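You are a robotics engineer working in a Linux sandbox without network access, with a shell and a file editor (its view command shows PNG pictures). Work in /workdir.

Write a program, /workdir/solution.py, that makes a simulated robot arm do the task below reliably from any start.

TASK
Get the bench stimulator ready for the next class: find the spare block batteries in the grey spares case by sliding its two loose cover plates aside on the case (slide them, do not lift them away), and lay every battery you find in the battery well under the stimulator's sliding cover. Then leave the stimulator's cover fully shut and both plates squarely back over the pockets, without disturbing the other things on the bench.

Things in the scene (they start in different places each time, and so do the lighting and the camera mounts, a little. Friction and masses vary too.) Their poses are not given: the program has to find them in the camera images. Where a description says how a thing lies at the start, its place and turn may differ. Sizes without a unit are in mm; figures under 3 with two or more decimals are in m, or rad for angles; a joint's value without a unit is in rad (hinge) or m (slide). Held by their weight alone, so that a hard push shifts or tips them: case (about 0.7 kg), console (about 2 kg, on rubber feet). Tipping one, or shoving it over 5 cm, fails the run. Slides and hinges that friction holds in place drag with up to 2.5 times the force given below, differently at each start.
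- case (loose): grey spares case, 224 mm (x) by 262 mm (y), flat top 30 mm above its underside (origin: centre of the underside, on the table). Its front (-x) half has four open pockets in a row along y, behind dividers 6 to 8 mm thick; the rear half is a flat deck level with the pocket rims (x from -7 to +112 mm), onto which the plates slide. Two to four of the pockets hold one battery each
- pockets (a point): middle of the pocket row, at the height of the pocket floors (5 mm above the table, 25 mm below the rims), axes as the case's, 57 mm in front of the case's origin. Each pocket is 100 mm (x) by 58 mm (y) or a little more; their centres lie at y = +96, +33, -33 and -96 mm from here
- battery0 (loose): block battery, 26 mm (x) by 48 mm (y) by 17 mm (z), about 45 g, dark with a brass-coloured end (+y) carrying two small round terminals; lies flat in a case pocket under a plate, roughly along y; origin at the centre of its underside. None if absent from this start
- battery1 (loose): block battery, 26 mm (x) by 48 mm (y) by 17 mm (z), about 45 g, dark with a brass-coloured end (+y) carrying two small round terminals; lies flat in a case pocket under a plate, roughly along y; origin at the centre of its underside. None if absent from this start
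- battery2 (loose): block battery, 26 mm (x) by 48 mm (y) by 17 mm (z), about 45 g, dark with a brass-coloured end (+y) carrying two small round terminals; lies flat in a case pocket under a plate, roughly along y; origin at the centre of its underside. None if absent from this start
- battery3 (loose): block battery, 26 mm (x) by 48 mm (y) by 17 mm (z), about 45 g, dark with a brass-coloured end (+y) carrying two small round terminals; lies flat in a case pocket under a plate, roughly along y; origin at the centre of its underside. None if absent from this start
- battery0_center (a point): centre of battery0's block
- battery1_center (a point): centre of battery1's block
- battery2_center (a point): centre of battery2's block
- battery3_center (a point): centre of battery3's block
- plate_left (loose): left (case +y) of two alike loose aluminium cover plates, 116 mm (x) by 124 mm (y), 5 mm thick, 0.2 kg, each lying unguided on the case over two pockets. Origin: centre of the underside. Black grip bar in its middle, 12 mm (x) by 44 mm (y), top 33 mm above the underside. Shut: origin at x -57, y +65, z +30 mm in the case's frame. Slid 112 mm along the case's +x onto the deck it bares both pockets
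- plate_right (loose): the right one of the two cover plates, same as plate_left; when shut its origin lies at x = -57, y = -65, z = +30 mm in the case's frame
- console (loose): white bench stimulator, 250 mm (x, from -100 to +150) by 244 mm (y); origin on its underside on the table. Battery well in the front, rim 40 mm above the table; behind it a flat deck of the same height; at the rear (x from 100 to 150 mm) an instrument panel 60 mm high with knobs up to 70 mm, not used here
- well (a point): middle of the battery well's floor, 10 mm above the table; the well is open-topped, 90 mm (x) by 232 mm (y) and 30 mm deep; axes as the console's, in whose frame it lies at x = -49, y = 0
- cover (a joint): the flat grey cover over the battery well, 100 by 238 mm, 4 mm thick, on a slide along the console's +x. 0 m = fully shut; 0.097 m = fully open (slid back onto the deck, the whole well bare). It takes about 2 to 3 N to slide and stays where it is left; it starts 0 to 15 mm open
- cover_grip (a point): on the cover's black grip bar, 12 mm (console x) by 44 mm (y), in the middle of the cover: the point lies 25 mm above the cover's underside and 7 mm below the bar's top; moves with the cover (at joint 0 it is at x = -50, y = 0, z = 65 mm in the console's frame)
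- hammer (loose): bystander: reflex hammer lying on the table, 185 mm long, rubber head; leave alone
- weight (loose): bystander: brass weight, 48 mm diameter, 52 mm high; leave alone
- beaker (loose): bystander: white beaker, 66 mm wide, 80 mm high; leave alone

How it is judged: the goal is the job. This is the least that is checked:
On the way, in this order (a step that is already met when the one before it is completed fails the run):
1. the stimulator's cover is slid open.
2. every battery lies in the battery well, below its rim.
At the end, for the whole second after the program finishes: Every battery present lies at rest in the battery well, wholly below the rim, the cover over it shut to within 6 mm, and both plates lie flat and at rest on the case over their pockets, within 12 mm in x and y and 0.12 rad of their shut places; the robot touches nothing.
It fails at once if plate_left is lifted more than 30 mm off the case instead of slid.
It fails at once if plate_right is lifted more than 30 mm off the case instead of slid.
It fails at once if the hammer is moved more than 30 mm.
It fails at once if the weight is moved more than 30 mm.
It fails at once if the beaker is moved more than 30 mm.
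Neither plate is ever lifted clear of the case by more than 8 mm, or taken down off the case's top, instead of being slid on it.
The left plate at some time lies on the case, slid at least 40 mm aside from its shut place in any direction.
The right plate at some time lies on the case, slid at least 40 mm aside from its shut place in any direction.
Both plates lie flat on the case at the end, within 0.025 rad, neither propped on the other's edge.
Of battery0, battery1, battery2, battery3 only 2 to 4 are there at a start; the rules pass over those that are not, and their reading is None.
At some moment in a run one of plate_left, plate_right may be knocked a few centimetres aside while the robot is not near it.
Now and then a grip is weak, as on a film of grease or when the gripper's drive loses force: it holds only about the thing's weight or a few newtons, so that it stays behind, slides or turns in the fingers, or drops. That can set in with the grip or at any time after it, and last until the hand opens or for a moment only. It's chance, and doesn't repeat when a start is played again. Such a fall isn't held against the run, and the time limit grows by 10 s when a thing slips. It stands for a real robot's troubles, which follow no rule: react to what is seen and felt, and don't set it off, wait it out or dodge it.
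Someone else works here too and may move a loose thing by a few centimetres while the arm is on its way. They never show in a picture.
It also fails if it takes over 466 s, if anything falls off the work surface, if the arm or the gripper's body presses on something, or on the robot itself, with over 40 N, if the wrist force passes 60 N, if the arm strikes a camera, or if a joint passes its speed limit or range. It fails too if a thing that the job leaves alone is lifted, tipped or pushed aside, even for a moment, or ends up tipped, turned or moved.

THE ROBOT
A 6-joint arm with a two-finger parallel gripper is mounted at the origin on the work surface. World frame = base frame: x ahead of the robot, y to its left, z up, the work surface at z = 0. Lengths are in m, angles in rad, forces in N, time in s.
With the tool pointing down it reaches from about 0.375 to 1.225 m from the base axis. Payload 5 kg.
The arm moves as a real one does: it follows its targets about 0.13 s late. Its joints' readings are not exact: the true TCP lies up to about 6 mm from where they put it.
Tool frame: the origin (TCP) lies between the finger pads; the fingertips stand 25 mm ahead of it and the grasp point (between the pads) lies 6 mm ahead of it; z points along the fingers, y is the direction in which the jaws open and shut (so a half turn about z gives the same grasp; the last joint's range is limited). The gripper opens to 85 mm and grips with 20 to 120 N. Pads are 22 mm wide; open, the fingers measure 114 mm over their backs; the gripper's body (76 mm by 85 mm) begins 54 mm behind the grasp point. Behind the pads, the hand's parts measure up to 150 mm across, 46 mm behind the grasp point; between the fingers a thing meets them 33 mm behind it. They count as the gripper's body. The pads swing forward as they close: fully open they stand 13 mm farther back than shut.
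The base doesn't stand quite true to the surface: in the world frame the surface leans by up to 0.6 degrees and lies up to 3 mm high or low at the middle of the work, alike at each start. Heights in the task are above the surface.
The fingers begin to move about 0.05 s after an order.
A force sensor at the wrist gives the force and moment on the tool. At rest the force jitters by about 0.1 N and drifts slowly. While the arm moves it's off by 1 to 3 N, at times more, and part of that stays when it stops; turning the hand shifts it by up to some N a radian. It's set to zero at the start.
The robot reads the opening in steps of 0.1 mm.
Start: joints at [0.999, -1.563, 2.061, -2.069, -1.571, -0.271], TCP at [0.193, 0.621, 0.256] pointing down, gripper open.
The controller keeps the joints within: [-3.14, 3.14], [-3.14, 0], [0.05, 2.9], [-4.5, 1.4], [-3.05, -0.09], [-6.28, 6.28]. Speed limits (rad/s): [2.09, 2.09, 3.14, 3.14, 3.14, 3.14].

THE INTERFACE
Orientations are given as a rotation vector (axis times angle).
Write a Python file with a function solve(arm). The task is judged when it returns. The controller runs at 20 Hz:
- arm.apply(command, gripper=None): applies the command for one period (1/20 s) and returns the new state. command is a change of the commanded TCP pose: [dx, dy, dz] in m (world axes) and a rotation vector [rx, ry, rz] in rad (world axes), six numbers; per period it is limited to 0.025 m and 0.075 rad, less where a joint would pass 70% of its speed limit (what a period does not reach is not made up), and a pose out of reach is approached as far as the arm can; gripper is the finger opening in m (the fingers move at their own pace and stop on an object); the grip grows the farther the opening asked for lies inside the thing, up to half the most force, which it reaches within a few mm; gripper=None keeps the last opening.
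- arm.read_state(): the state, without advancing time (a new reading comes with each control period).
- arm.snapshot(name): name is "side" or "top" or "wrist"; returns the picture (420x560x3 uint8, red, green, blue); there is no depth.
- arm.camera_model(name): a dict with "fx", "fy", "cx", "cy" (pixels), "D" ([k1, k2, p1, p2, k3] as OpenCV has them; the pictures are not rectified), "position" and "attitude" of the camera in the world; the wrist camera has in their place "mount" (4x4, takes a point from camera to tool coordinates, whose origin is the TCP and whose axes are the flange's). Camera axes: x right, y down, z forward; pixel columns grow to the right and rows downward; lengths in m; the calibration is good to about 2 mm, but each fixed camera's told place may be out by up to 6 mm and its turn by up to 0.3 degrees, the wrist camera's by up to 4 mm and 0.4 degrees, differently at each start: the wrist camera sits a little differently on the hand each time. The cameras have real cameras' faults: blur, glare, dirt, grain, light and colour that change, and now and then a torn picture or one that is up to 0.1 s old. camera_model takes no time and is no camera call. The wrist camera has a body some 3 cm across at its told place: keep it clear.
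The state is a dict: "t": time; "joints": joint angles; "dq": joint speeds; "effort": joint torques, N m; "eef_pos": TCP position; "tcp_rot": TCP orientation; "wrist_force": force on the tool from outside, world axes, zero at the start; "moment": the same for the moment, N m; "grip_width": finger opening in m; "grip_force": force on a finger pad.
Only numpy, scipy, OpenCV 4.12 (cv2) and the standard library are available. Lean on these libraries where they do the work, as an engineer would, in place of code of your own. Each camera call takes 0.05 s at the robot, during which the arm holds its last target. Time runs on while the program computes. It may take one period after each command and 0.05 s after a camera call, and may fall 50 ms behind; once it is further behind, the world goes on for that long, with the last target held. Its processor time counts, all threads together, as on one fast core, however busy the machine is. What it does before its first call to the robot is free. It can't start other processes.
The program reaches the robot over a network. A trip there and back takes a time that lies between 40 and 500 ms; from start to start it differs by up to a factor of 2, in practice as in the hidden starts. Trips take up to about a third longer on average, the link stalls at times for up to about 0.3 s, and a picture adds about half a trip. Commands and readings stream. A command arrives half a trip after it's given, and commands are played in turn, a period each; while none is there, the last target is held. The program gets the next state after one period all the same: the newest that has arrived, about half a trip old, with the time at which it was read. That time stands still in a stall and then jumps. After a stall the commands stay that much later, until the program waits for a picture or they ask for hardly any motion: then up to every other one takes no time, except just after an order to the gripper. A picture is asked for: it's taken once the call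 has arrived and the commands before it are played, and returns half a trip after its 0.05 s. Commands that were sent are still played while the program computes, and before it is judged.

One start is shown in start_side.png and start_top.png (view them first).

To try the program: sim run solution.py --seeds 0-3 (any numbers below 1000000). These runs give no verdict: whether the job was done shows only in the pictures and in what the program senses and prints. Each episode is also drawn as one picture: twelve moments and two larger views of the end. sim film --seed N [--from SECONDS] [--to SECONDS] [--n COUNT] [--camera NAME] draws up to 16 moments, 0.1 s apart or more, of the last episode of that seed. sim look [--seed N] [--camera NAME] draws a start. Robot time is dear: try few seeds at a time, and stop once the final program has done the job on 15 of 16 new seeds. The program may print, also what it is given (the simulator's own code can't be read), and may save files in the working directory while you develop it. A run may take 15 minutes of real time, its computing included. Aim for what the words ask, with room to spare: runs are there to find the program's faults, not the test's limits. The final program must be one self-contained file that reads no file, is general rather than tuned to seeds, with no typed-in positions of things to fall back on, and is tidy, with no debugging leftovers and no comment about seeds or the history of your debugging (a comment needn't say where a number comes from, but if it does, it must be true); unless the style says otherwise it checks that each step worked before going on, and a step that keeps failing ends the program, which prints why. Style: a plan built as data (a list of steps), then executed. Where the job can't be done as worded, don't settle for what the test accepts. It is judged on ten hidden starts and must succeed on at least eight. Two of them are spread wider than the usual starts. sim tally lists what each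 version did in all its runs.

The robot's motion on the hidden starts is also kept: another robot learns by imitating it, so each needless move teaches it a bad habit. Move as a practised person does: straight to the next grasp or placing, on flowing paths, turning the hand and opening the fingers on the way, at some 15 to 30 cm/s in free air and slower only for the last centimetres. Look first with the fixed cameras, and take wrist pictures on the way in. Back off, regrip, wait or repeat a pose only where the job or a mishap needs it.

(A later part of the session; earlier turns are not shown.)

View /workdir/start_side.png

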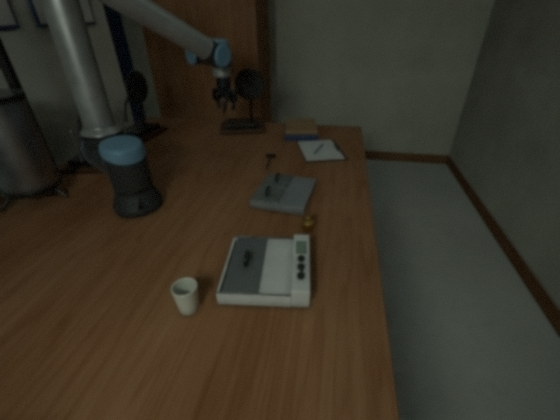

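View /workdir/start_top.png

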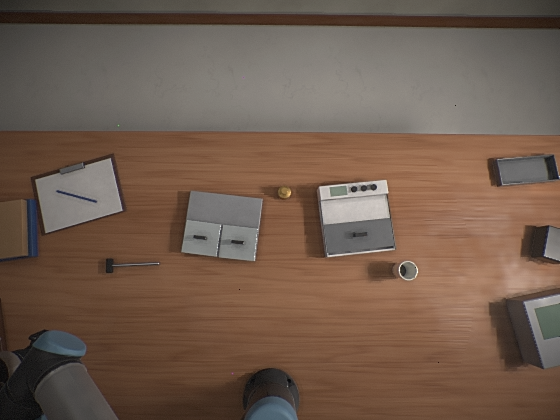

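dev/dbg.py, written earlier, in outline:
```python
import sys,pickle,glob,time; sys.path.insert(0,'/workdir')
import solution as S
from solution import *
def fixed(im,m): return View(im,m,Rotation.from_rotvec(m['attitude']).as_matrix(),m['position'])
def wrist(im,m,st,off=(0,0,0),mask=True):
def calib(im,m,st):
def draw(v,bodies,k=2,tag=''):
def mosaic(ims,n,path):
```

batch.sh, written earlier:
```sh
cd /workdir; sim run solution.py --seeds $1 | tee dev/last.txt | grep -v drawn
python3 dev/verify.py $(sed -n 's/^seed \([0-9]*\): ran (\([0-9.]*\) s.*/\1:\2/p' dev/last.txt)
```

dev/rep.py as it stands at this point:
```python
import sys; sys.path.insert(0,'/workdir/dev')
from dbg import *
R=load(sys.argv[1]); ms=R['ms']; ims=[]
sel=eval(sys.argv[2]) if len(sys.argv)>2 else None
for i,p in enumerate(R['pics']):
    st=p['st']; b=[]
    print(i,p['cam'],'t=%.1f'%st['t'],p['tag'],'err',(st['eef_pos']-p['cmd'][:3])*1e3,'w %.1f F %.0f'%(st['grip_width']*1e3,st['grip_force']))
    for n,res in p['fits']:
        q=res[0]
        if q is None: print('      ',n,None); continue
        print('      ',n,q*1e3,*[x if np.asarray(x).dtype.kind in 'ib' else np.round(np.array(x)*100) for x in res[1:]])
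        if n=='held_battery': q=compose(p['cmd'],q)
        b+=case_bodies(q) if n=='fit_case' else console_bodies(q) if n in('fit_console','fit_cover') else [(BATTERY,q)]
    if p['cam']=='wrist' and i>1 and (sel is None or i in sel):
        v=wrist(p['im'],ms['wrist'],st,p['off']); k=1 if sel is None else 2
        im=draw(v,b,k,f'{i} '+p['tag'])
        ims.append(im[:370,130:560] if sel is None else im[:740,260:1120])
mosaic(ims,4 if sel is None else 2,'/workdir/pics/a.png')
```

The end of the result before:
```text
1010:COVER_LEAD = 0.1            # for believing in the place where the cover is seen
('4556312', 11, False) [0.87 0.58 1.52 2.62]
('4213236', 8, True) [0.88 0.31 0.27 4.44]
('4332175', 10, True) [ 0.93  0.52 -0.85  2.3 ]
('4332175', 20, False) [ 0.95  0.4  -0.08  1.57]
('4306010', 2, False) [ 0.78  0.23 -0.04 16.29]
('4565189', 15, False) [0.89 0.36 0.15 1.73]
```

```bash
cd /workdir && python3 dev/rep.py 4306010 "[2]" | sed -n 3,8p; cat > dev/t39.py <<'E'
import sys; sys.path.insert(0,'/workdir/dev')
from dbg import *
import v23
R=load(4306010); p=R['pics'][2]; v=wrist(p['im'],R['ms']['wrist'],p['st'],p['off']); q=p['fits'][-1][1][0]
print('prior',p['console']*1e3)
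ims=[]
for M in (v23,S):
    for q0,rise in ((p['console'],.008),(q+[.002,-.002,0,.005,0],0.)):
        r=M.fit_console(v,q0.copy(),.064,rise); print(M.__name__,r.q*1e3,r.share*100,r.count)
        if M is S: ims.append(draw(v,console_bodies(r.q),2)[:740,260:1120])
mosaic(ims,2,'/workdir/pics/a.png')
E
python3 dev/t39.py
```

View /workdir/pics/a.png

```text
2 wrist t=4.3 open the cover err [-0.  0.  0.] w 36.0 F 0
       fit_cover [432.6 231.9   6.7 -91.6  12.3] [97. 84.] [79 74]
       fit_console [432.6 231.9   6.7 -91.6  12.3] [97. 84.] [79 74]
3 wrist t=8.0 open the cover err [ 0. -0.  0.] w 36.0 F 0
       fit_cover [432.5 231.6   6.3 -87.5  96.8] [95. 75.] [103  56]
4 wrist t=10.5 slide the left plate aside err [0. 0. 0.] w 36.0 F 0
prior [ 460.  210.    0. -100.    7.]
v23 [432.6 231.9   6.7 -91.6  12.3] [97.5 83.8] [79 74]
v23 [434.1 248.2   6.7 -91.6  12.2] [78.5 53.4] [79 73]
solution [432.6 231.9   6.7 -91.6  12.3] [97.5 47.3] [79 74]
solution [434.1 248.2   6.7 -91.6  12.2] [78.5 23.3] [79 73]
```

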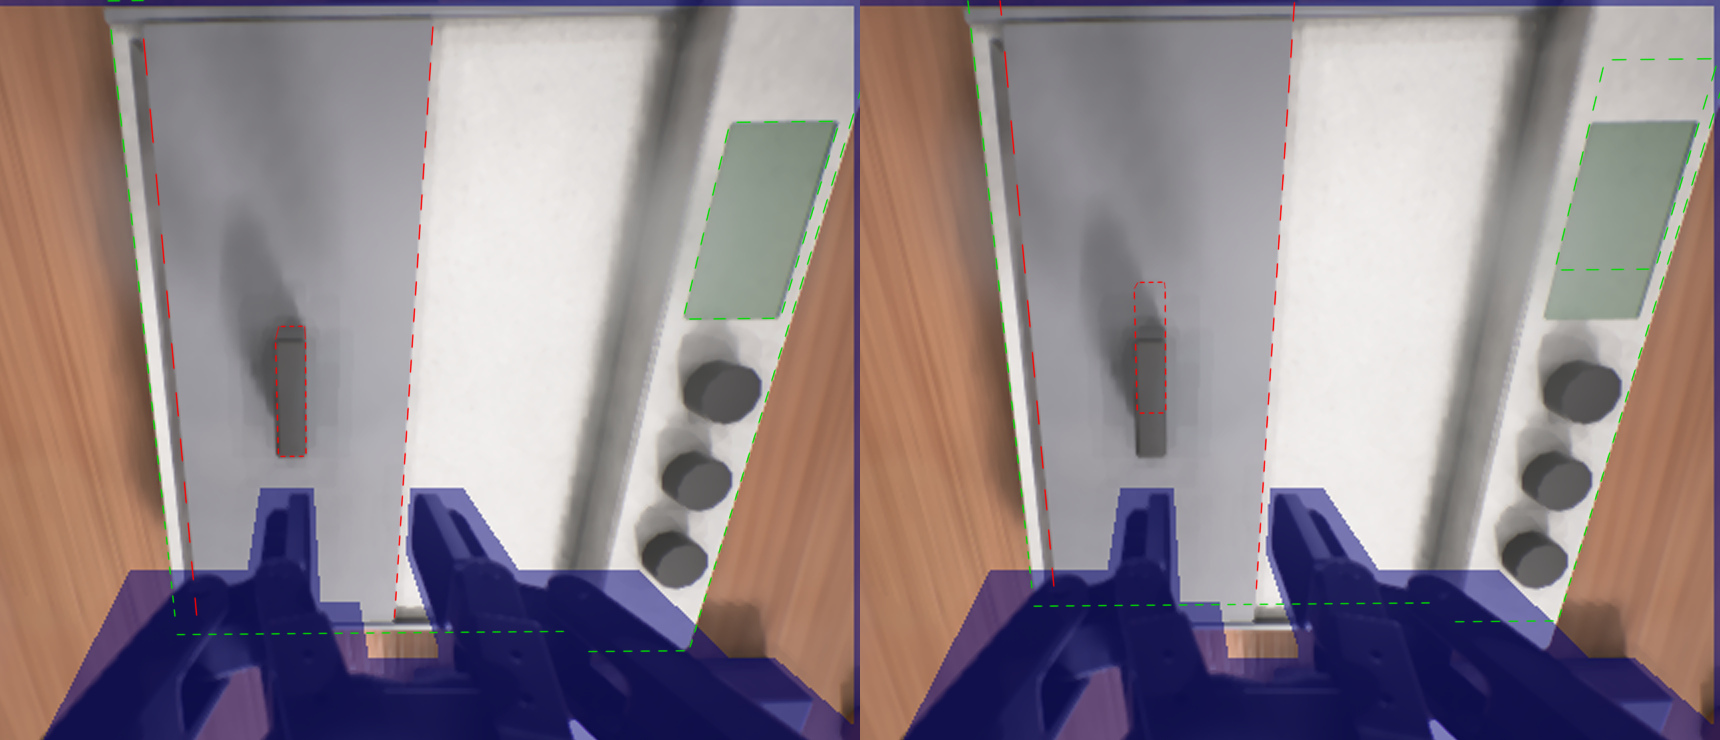

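```bash
cd /workdir && md5sum solution.py; awk 'length>120' solution.py; bash dev/batch.sh 139-142
```

View /workdir/pics/a.png

```text
05d1007f125430c0c8b3fc6a085b1def  solution.py
seed 139: ran (60.16 s, 2.85 s of it while the program computed)
  peaks (forces smoothed over 0.04 s; joint_speed as a share of its limit): {'wrist_N': 10.91, 'joint_speed': 0.37}; upsets: ['plate_right knocked at 30.7 s']
  printed:
    Done: 2 batteries in the well, the cover and both plates shut.
seed 140: ran (59.48 s, 2.54 s of it while the program computed)
  peaks (forces smoothed over 0.04 s; joint_speed as a share of its limit): {'wrist_N': 9.56, 'joint_speed': 0.36}; upsets: ['console was moved 17 mm at 4.2 s', 'plate_right knocked at 27.2 s']
  printed:
    Done: 2 batteries in the well, the cover and both plates shut.
seed 141: ran (62.01 s, 2.98 s of it while the program computed)
  peaks (forces smoothed over 0.04 s; joint_speed as a share of its limit): {'wrist_N': 27.16, 'joint_speed': 0.32}; upsets: ['console was moved 33 mm at 3.1 s']
  printed:
    Setback in 'lay the batteries in the well': the fingers lost their hold.
    Done: 2 batteries in the well, the cover and both plates shut.
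seed 142: ran (72.88 s, 4.11 s of it while the program computed)
  peaks (forces smoothed over 0.04 s; joint_speed as a share of its limit): {'wrist_N': 10.87, 'joint_speed': 0.28}; upsets: ['plate_left knocked at 57.0 s']
  printed:
    Done: 3 batteries in the well, the cover and both plates shut.
4 run
```

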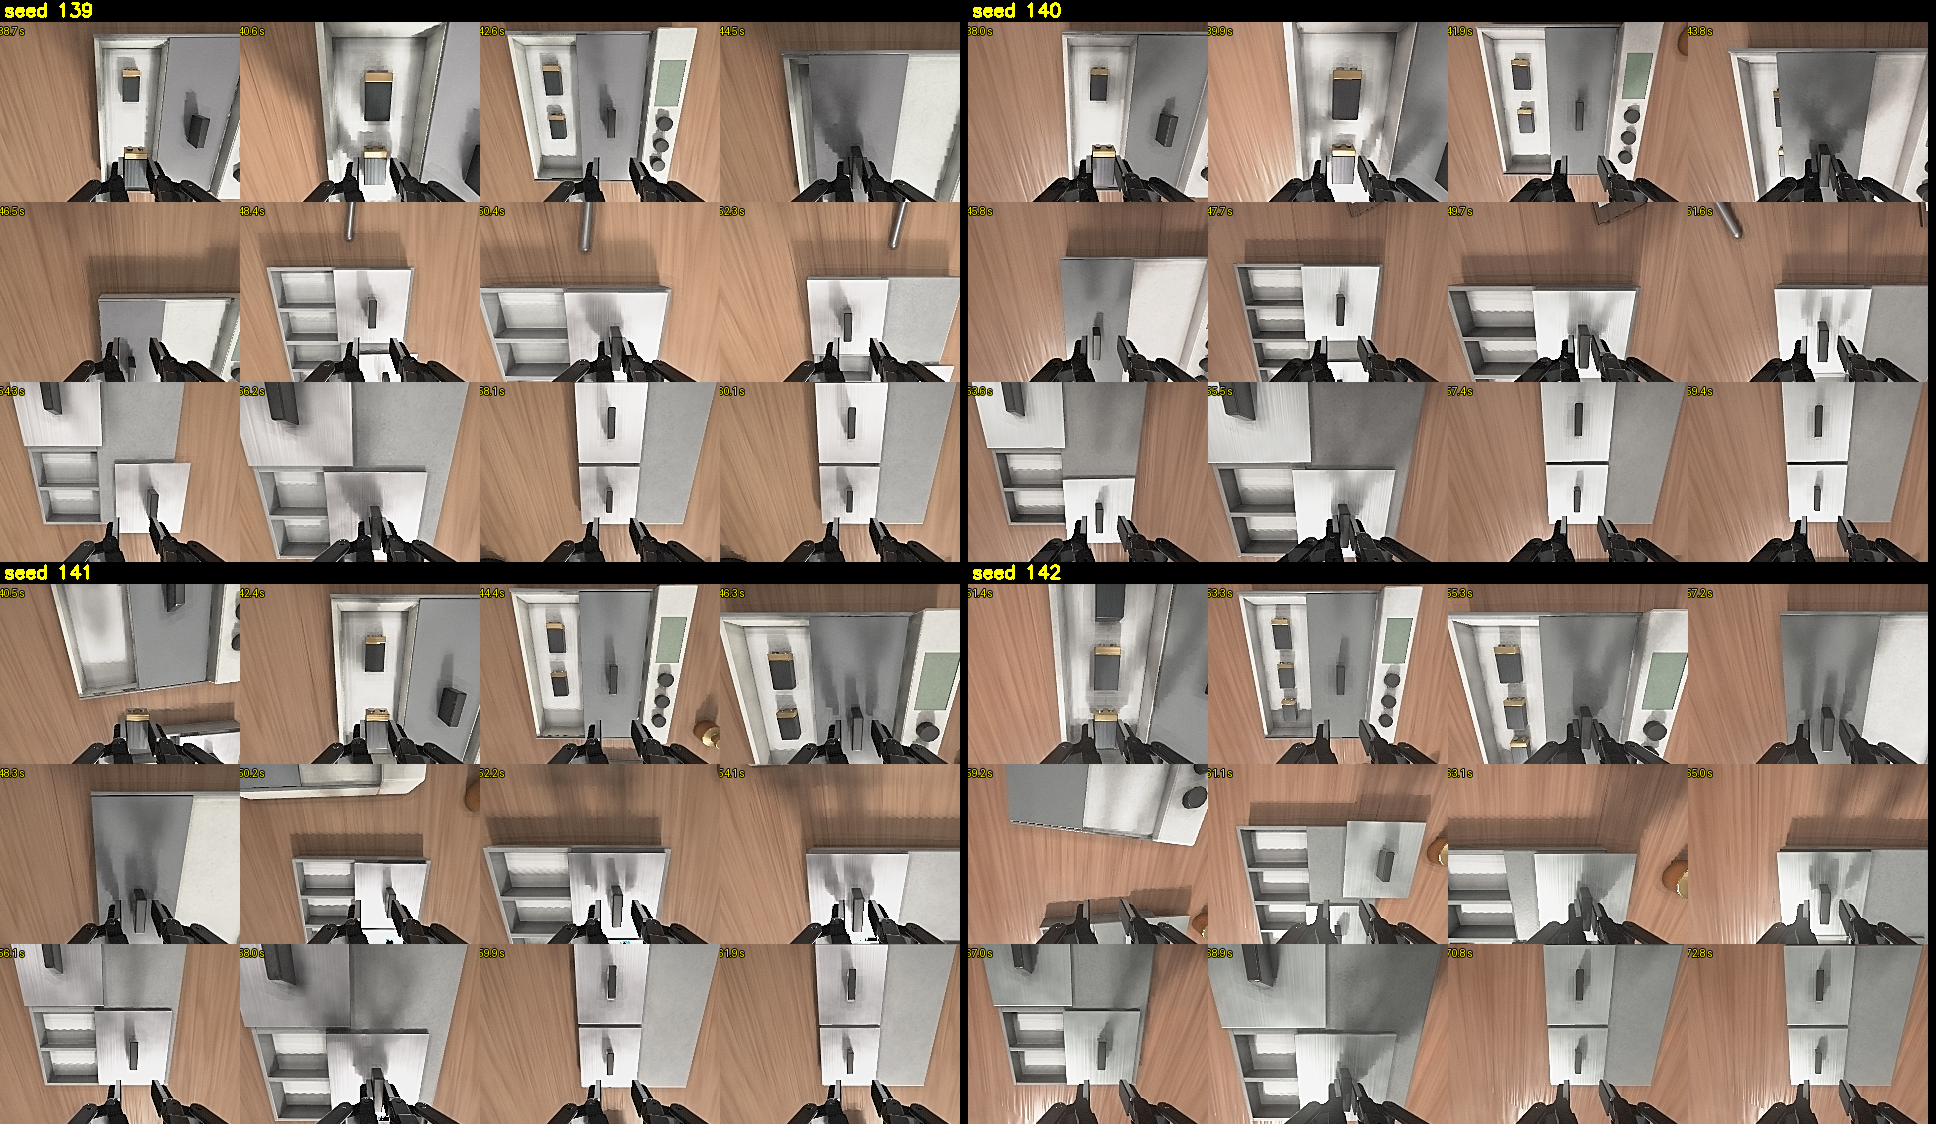

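```bash
cd /workdir && bash dev/batch.sh 143-146
```

View /workdir/pics/a.png

```text
seed 143: ran (78.88 s, 4.78 s of it while the program computed)
  peaks (forces smoothed over 0.04 s; joint_speed as a share of its limit): {'wrist_N': 8.33, 'joint_speed': 0.29}; upsets: ['plate_left knocked at 29.6 s']
  printed:
    Setback in 'lay the batteries in the well': a plate is in the way.
    Done: 3 batteries in the well, the cover and both plates shut.
seed 144: ran (82.86 s, 3.57 s of it while the program computed)
  peaks (forces smoothed over 0.04 s; joint_speed as a share of its limit): {'wrist_N': 9.17, 'joint_speed': 0.27}; upsets: ['console was moved 30 mm at 3.4 s']
  printed:
    Done: 4 batteries in the well, the cover and both plates shut.
seed 145: ran (60.07 s, 2.66 s of it while the program computed)
  peaks (forces smoothed over 0.04 s; joint_speed as a share of its limit): {'wrist_N': 10.42, 'joint_speed': 0.36}; upsets: ['plate_right knocked at 28.1 s']
  printed:
    Done: 2 batteries in the well, the cover and both plates shut.
seed 146: ran (66.51 s, 2.92 s of it while the program computed)
  peaks (forces smoothed over 0.04 s; joint_speed as a share of its limit): {'wrist_N': 10.3, 'joint_speed': 0.32}
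  printed:
    Done: 3 batteries in the well, the cover and both plates shut.
4 run
```

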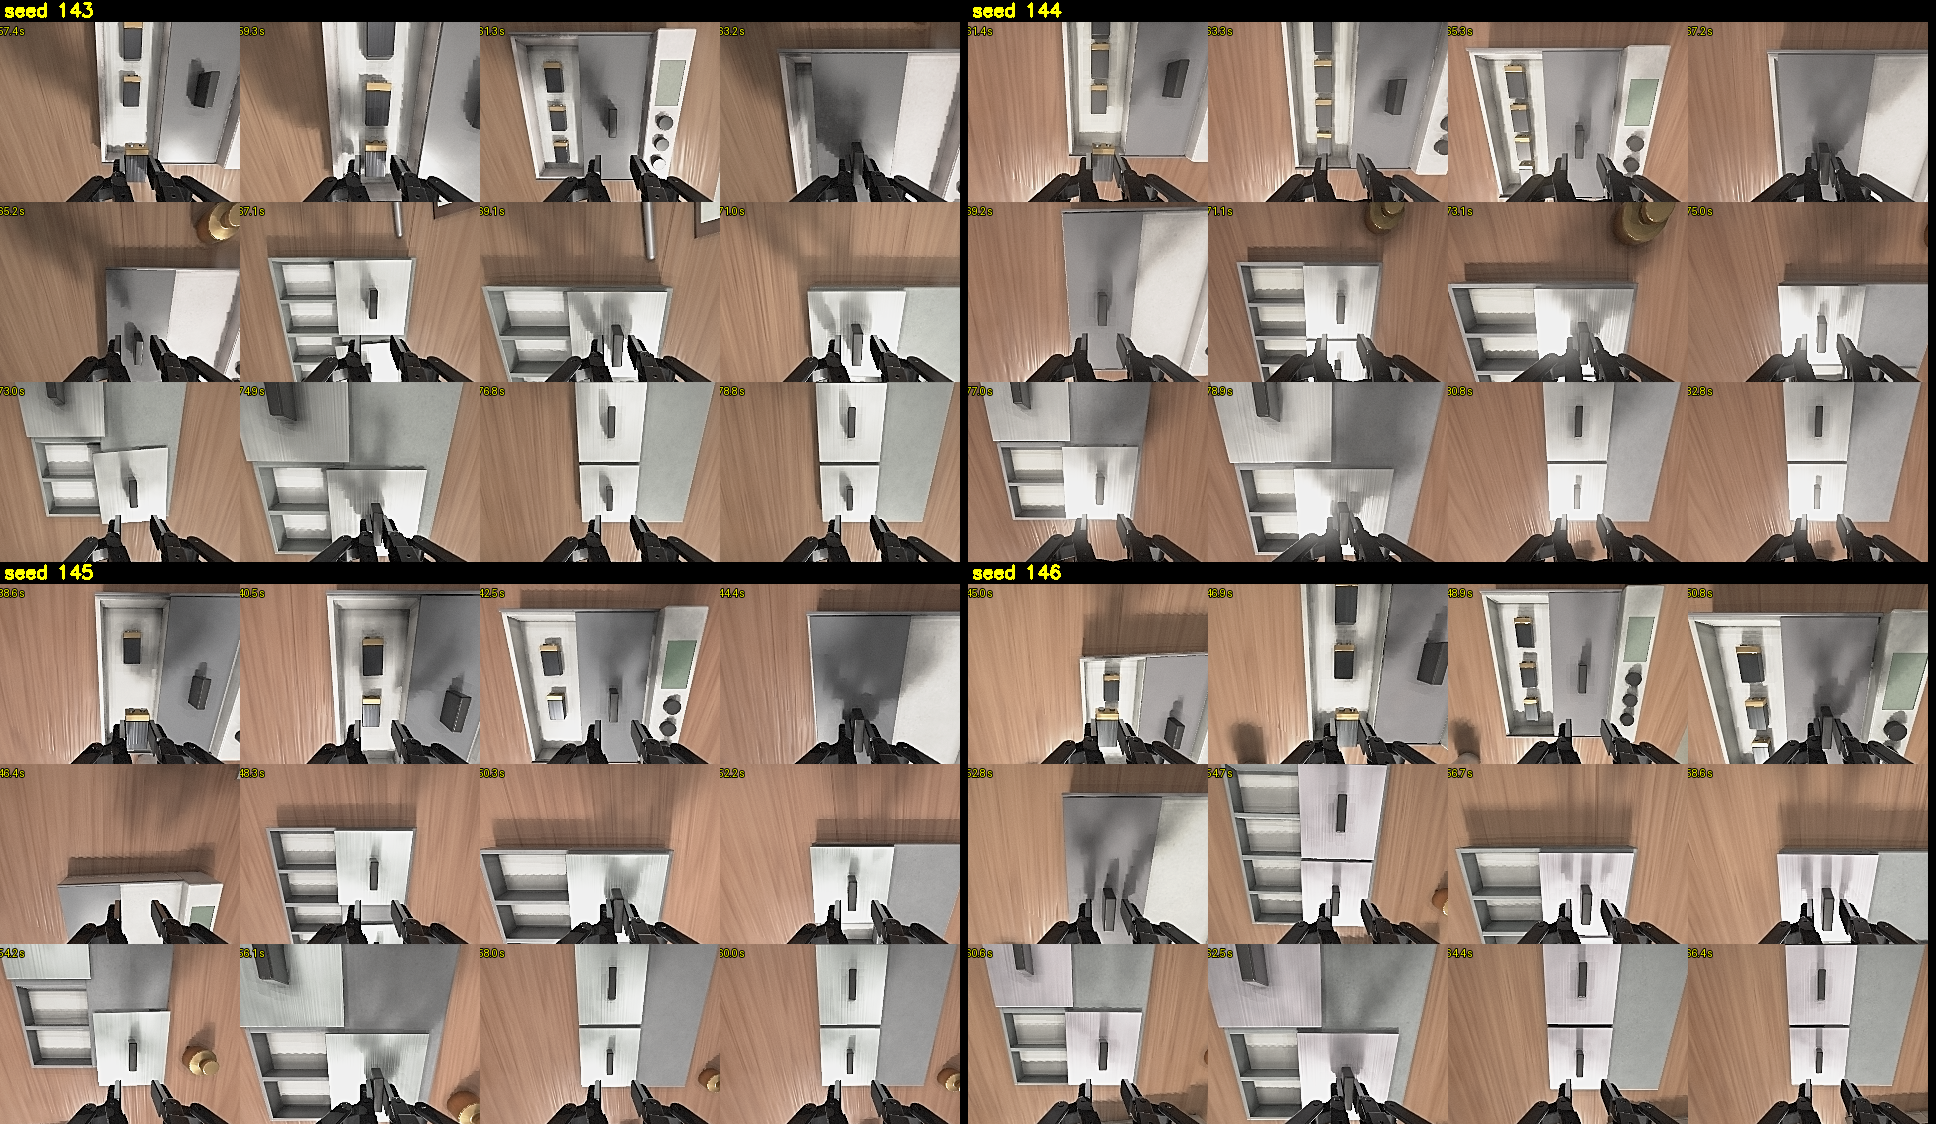

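```bash
cd /workdir && bash dev/batch.sh 147-150
```

View /workdir/pics/a.png

```text
seed 147: ran (84.63 s, 4.33 s of it while the program computed)
  peaks (forces smoothed over 0.04 s; joint_speed as a share of its limit): {'wrist_N': 9.58, 'joint_speed': 0.28}; upsets: ['console was moved 27 mm at 3.4 s', 'plate_left knocked at 55.9 s']
  printed:
    Setback in 'lay the batteries in the well': the fingers lost their hold.
    Done: 4 batteries in the well, the cover and both plates shut.
seed 148: ran (74.68 s, 3.48 s of it while the program computed)
  peaks (forces smoothed over 0.04 s; joint_speed as a share of its limit): {'wrist_N': 9.87, 'joint_speed': 0.31}; upsets: ['plate_right knocked at 25.6 s']
  printed:
    Setback in 'lay the batteries in the well': the fingers lost their hold.
    Done: 3 batteries in the well, the cover and both plates shut.
seed 149: ran (85.59 s, 6.38 s of it while the program computed)
  peaks (forces smoothed over 0.04 s; joint_speed as a share of its limit): {'wrist_N': 11.18, 'joint_speed': 0.36}; upsets: ['console was moved 23 mm at 4.4 s', 'plate_left knocked at 48.0 s']
  printed:
    Setback in 'lay the batteries in the well': a plate is in the way.
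    Done: 4 batteries in the well, the cover and both plates shut.
seed 150: ran (70.87 s, 2.92 s of it while the program computed)
  peaks (forces smoothed over 0.04 s; joint_speed as a share of its limit): {'wrist_N': 9.85, 'joint_speed': 0.31}
  printed:
    Done: 3 batteries in the well, the cover and both plates shut.
4 run
```

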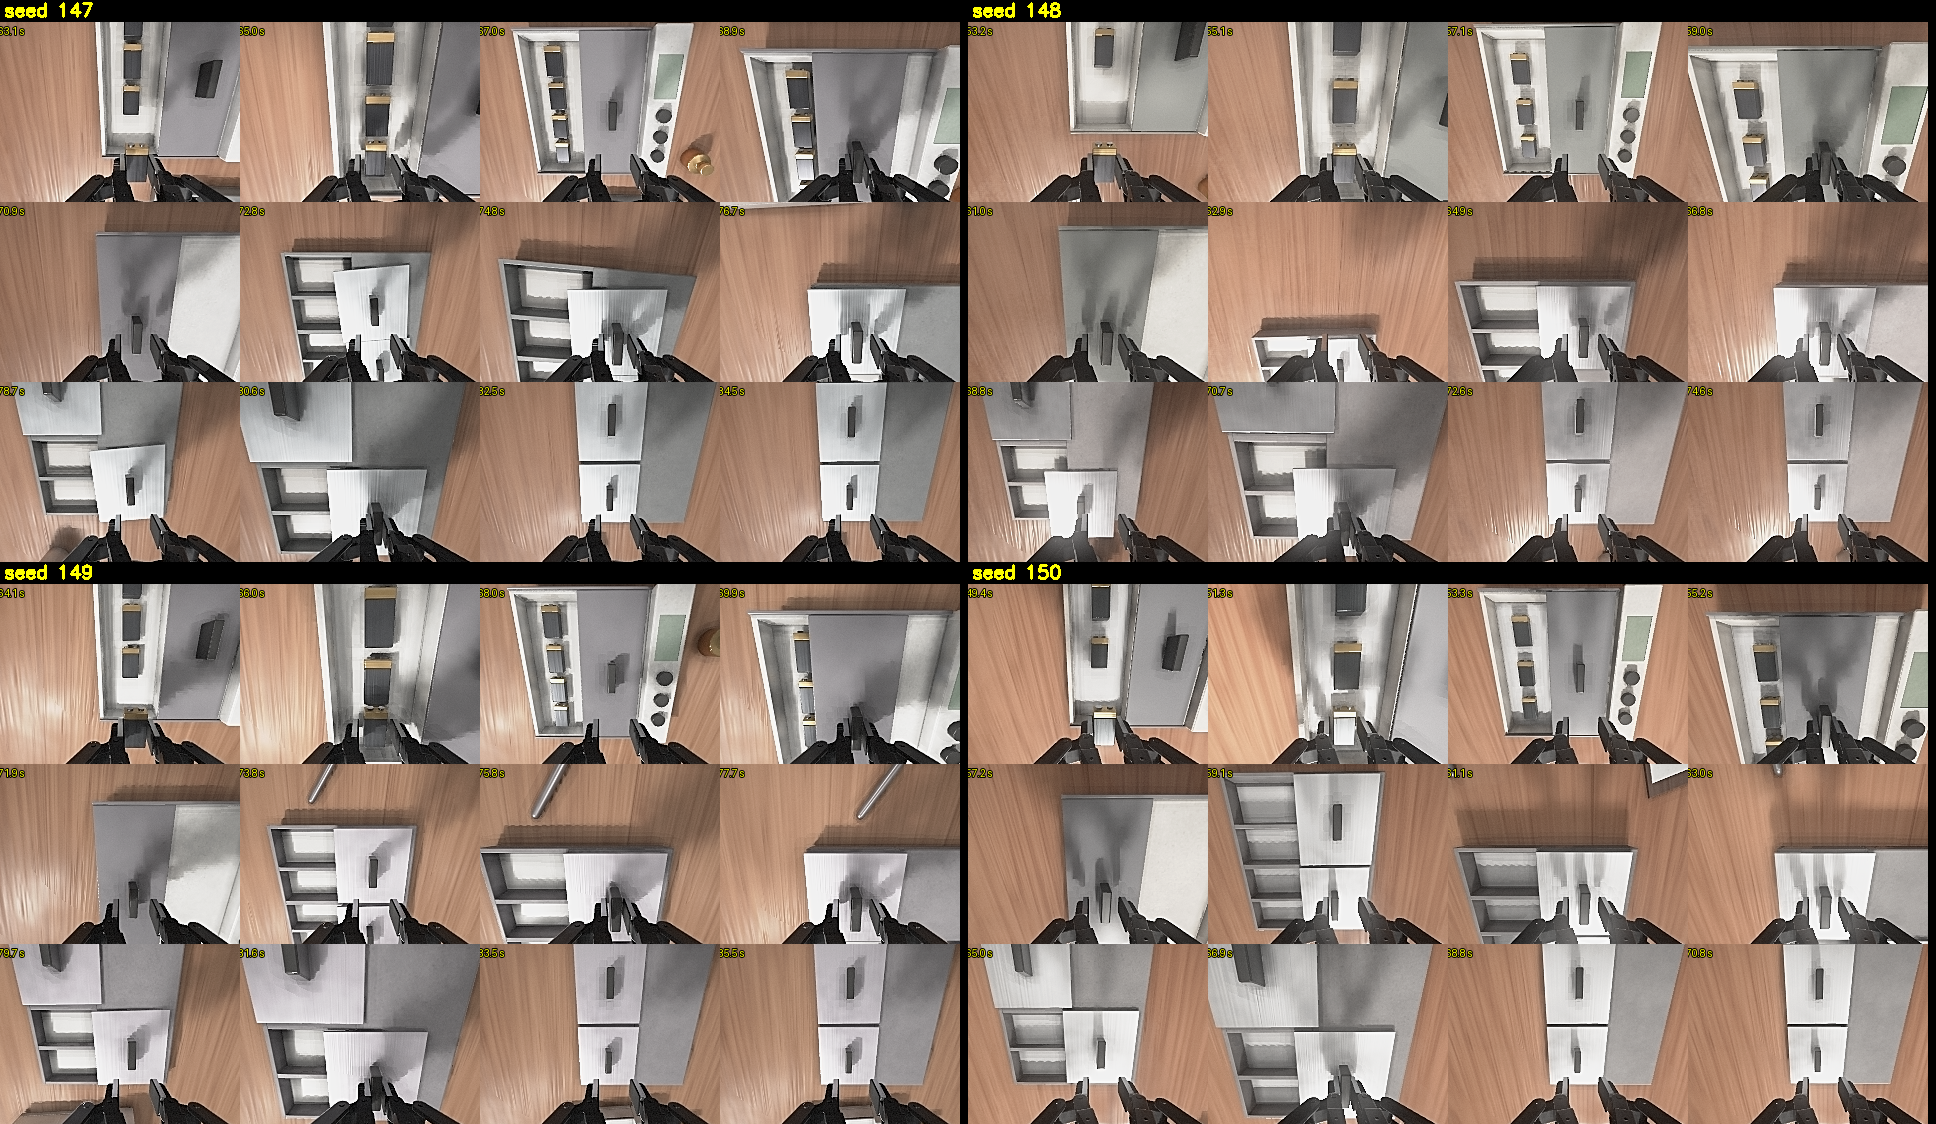

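```bash
cd /workdir && bash dev/batch.sh 151-154
```

View /workdir/pics/a.png

```text
seed 151: ran (68.62 s, 3.36 s of it while the program computed)
  peaks (forces smoothed over 0.04 s; joint_speed as a share of its limit): {'wrist_N': 10.72, 'joint_speed': 0.31}; upsets: ['plate_left knocked at 27.3 s']
  printed:
    Done: 3 batteries in the well, the cover and both plates shut.
seed 152: ran (78.9 s, 3.92 s of it while the program computed)
  peaks (forces smoothed over 0.04 s; joint_speed as a share of its limit): {'wrist_N': 9.95, 'joint_speed': 0.33}; upsets: ['console was moved 19 mm at 2.4 s']
  printed:
    Done: 4 batteries in the well, the cover and both plates shut.
seed 153: ran (90.11 s, 3.73 s of it while the program computed)
  peaks (forces smoothed over 0.04 s; joint_speed as a share of its limit): {'wrist_N': 10.61, 'joint_speed': 0.38}; upsets: ['console was moved 26 mm at 5.1 s', 'plate_right knocked at 39.4 s']
  printed:
    The right plate is in the way and goes first.
    Done: 4 batteries in the well, the cover and both plates shut.
seed 154: ran (75.74 s, 2.88 s of it while the program computed)
  peaks (forces smoothed over 0.04 s; joint_speed as a share of its limit): {'wrist_N': 10.27, 'joint_speed': 0.36}
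  printed:
    Done: 3 batteries in the well, the cover and both plates shut.
4 run
```

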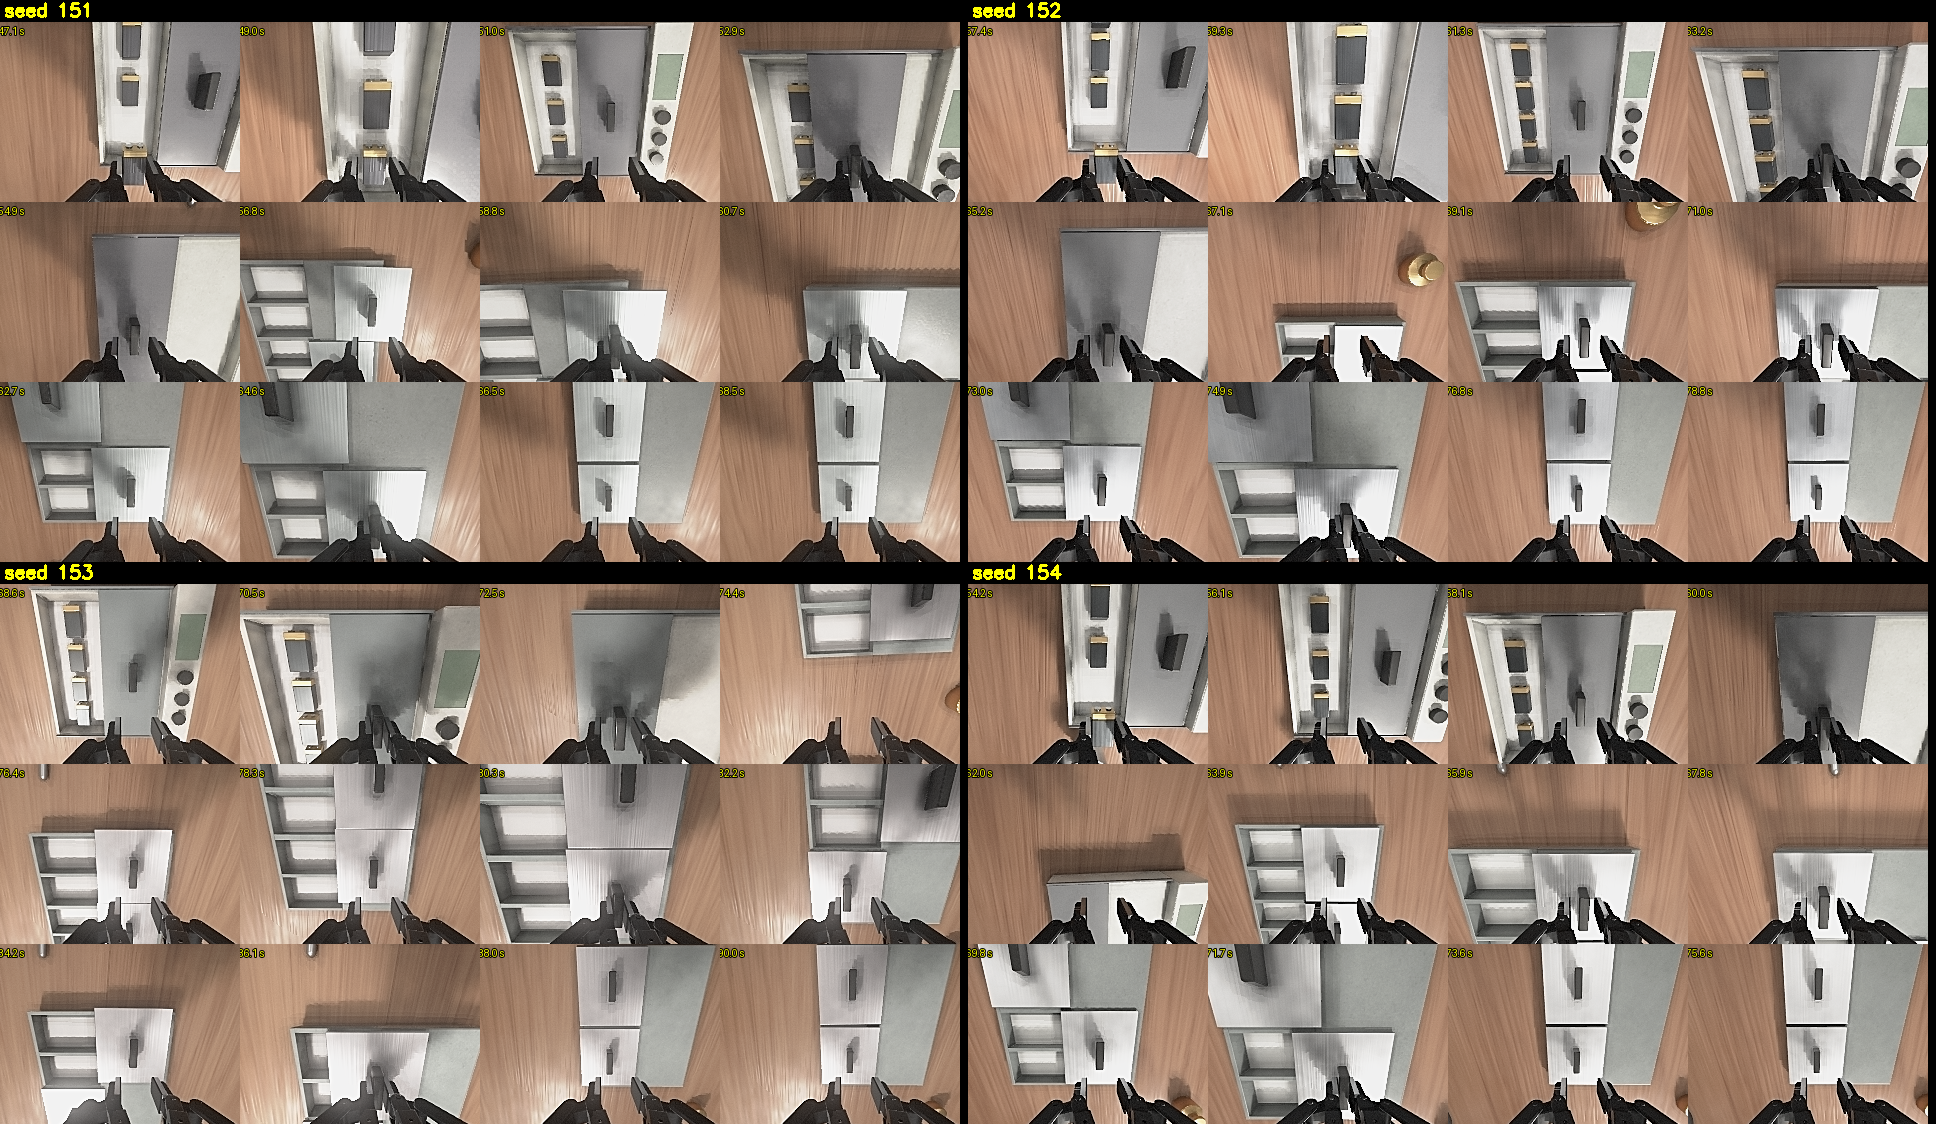

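```bash
cd /workdir && sim tally | tail -16; md5sum solution.py; wc -l solution.py; grep -nE "open\(|pickle|seed|TODO|debug" solution.py; grep -n "^import\|^from" solution.py; python3 - <<'E'
import ast,re
s=open('/workdir/solution.py').read(); t=ast.parse(s)
names={n.name for n in ast.walk(t) if isinstance(n,(ast.FunctionDef,ast.ClassDef))}|{x.id for n in t.body if isinstance(n,ast.Assign) for g in n.targets for x in ast.walk(g) if isinstance(x,ast.Name)}
print('unused:',[n for n in names if len(re.findall(r'\b'+n+r'\b',s))<2])
E
```

```text
versions 1-18: 58 runs
version 19, dev/w.py: 2 runs, on seeds 114-115; peak wrist force 68 N, highest fall 0 mm, largest shift of a thing to be left alone 0 mm
version 20, dev/w.py: 2 runs, on seeds 114-115; peak wrist force 12 N, highest fall 1 mm, largest shift of a thing to be left alone 0 mm
version 21, solution.py: 8 runs, on seeds 116-123; peak wrist force 60 N, highest fall 6 mm, largest shift of a thing to be left alone 0 mm
version 22, dev/w.py: 1 runs, on seeds 120; peak wrist force 10 N, highest fall 10 mm, largest shift of a thing to be left alone 0 mm
version 23, solution.py: 4 runs, on seeds 120,124-126; peak wrist force 46 N, highest fall 2 mm, largest shift of a thing to be left alone 0 mm
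version 24, dev/w.py: 1 runs, on seeds 126; peak wrist force 10 N, highest fall 0 mm, largest shift of a thing to be left alone 0 mm
version 25, dev/w.py: 1 runs, on seeds 125; peak wrist force 62 N, highest fall 0 mm, largest shift of a thing to be left alone 0 mm
version 26, dev/w.py: 1 runs, on seeds 125; peak wrist force 58 N, highest fall 0 mm, largest shift of a thing to be left alone 0 mm
version 27, solution.py: 12 runs, on seeds 127-138; peak wrist force 15 N, highest fall 0 mm, largest shift of a thing to be left alone 0 mm
version 28, dev/w.py: 1 runs, on seeds 137; peak wrist force 6 N, highest fall 0 mm, largest shift of a thing to be left alone 0 mm
version 29, dev/w.py: 1 runs, on seeds 135; peak wrist force 32 N, highest fall 0 mm, largest shift of a thing to be left alone 0 mm
version 30, solution.py as it stands: 16 runs, on seeds 139-154; peak wrist force 27 N, highest fall 25 mm, largest shift of a thing to be left alone 0 mm
05d1007f125430c0c8b3fc6a085b1def  solution.py
1473 solution.py
10:import copy
11:import itertools
12:from collections import Counter, namedtuple
13:from functools import partial
15:import cv2
16:import numpy as np
17:from scipy import ndimage
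18:from scipy.optimize import linear_sum_assignment
19:from scipy.spatial.transform import Rotation
unused: []
```

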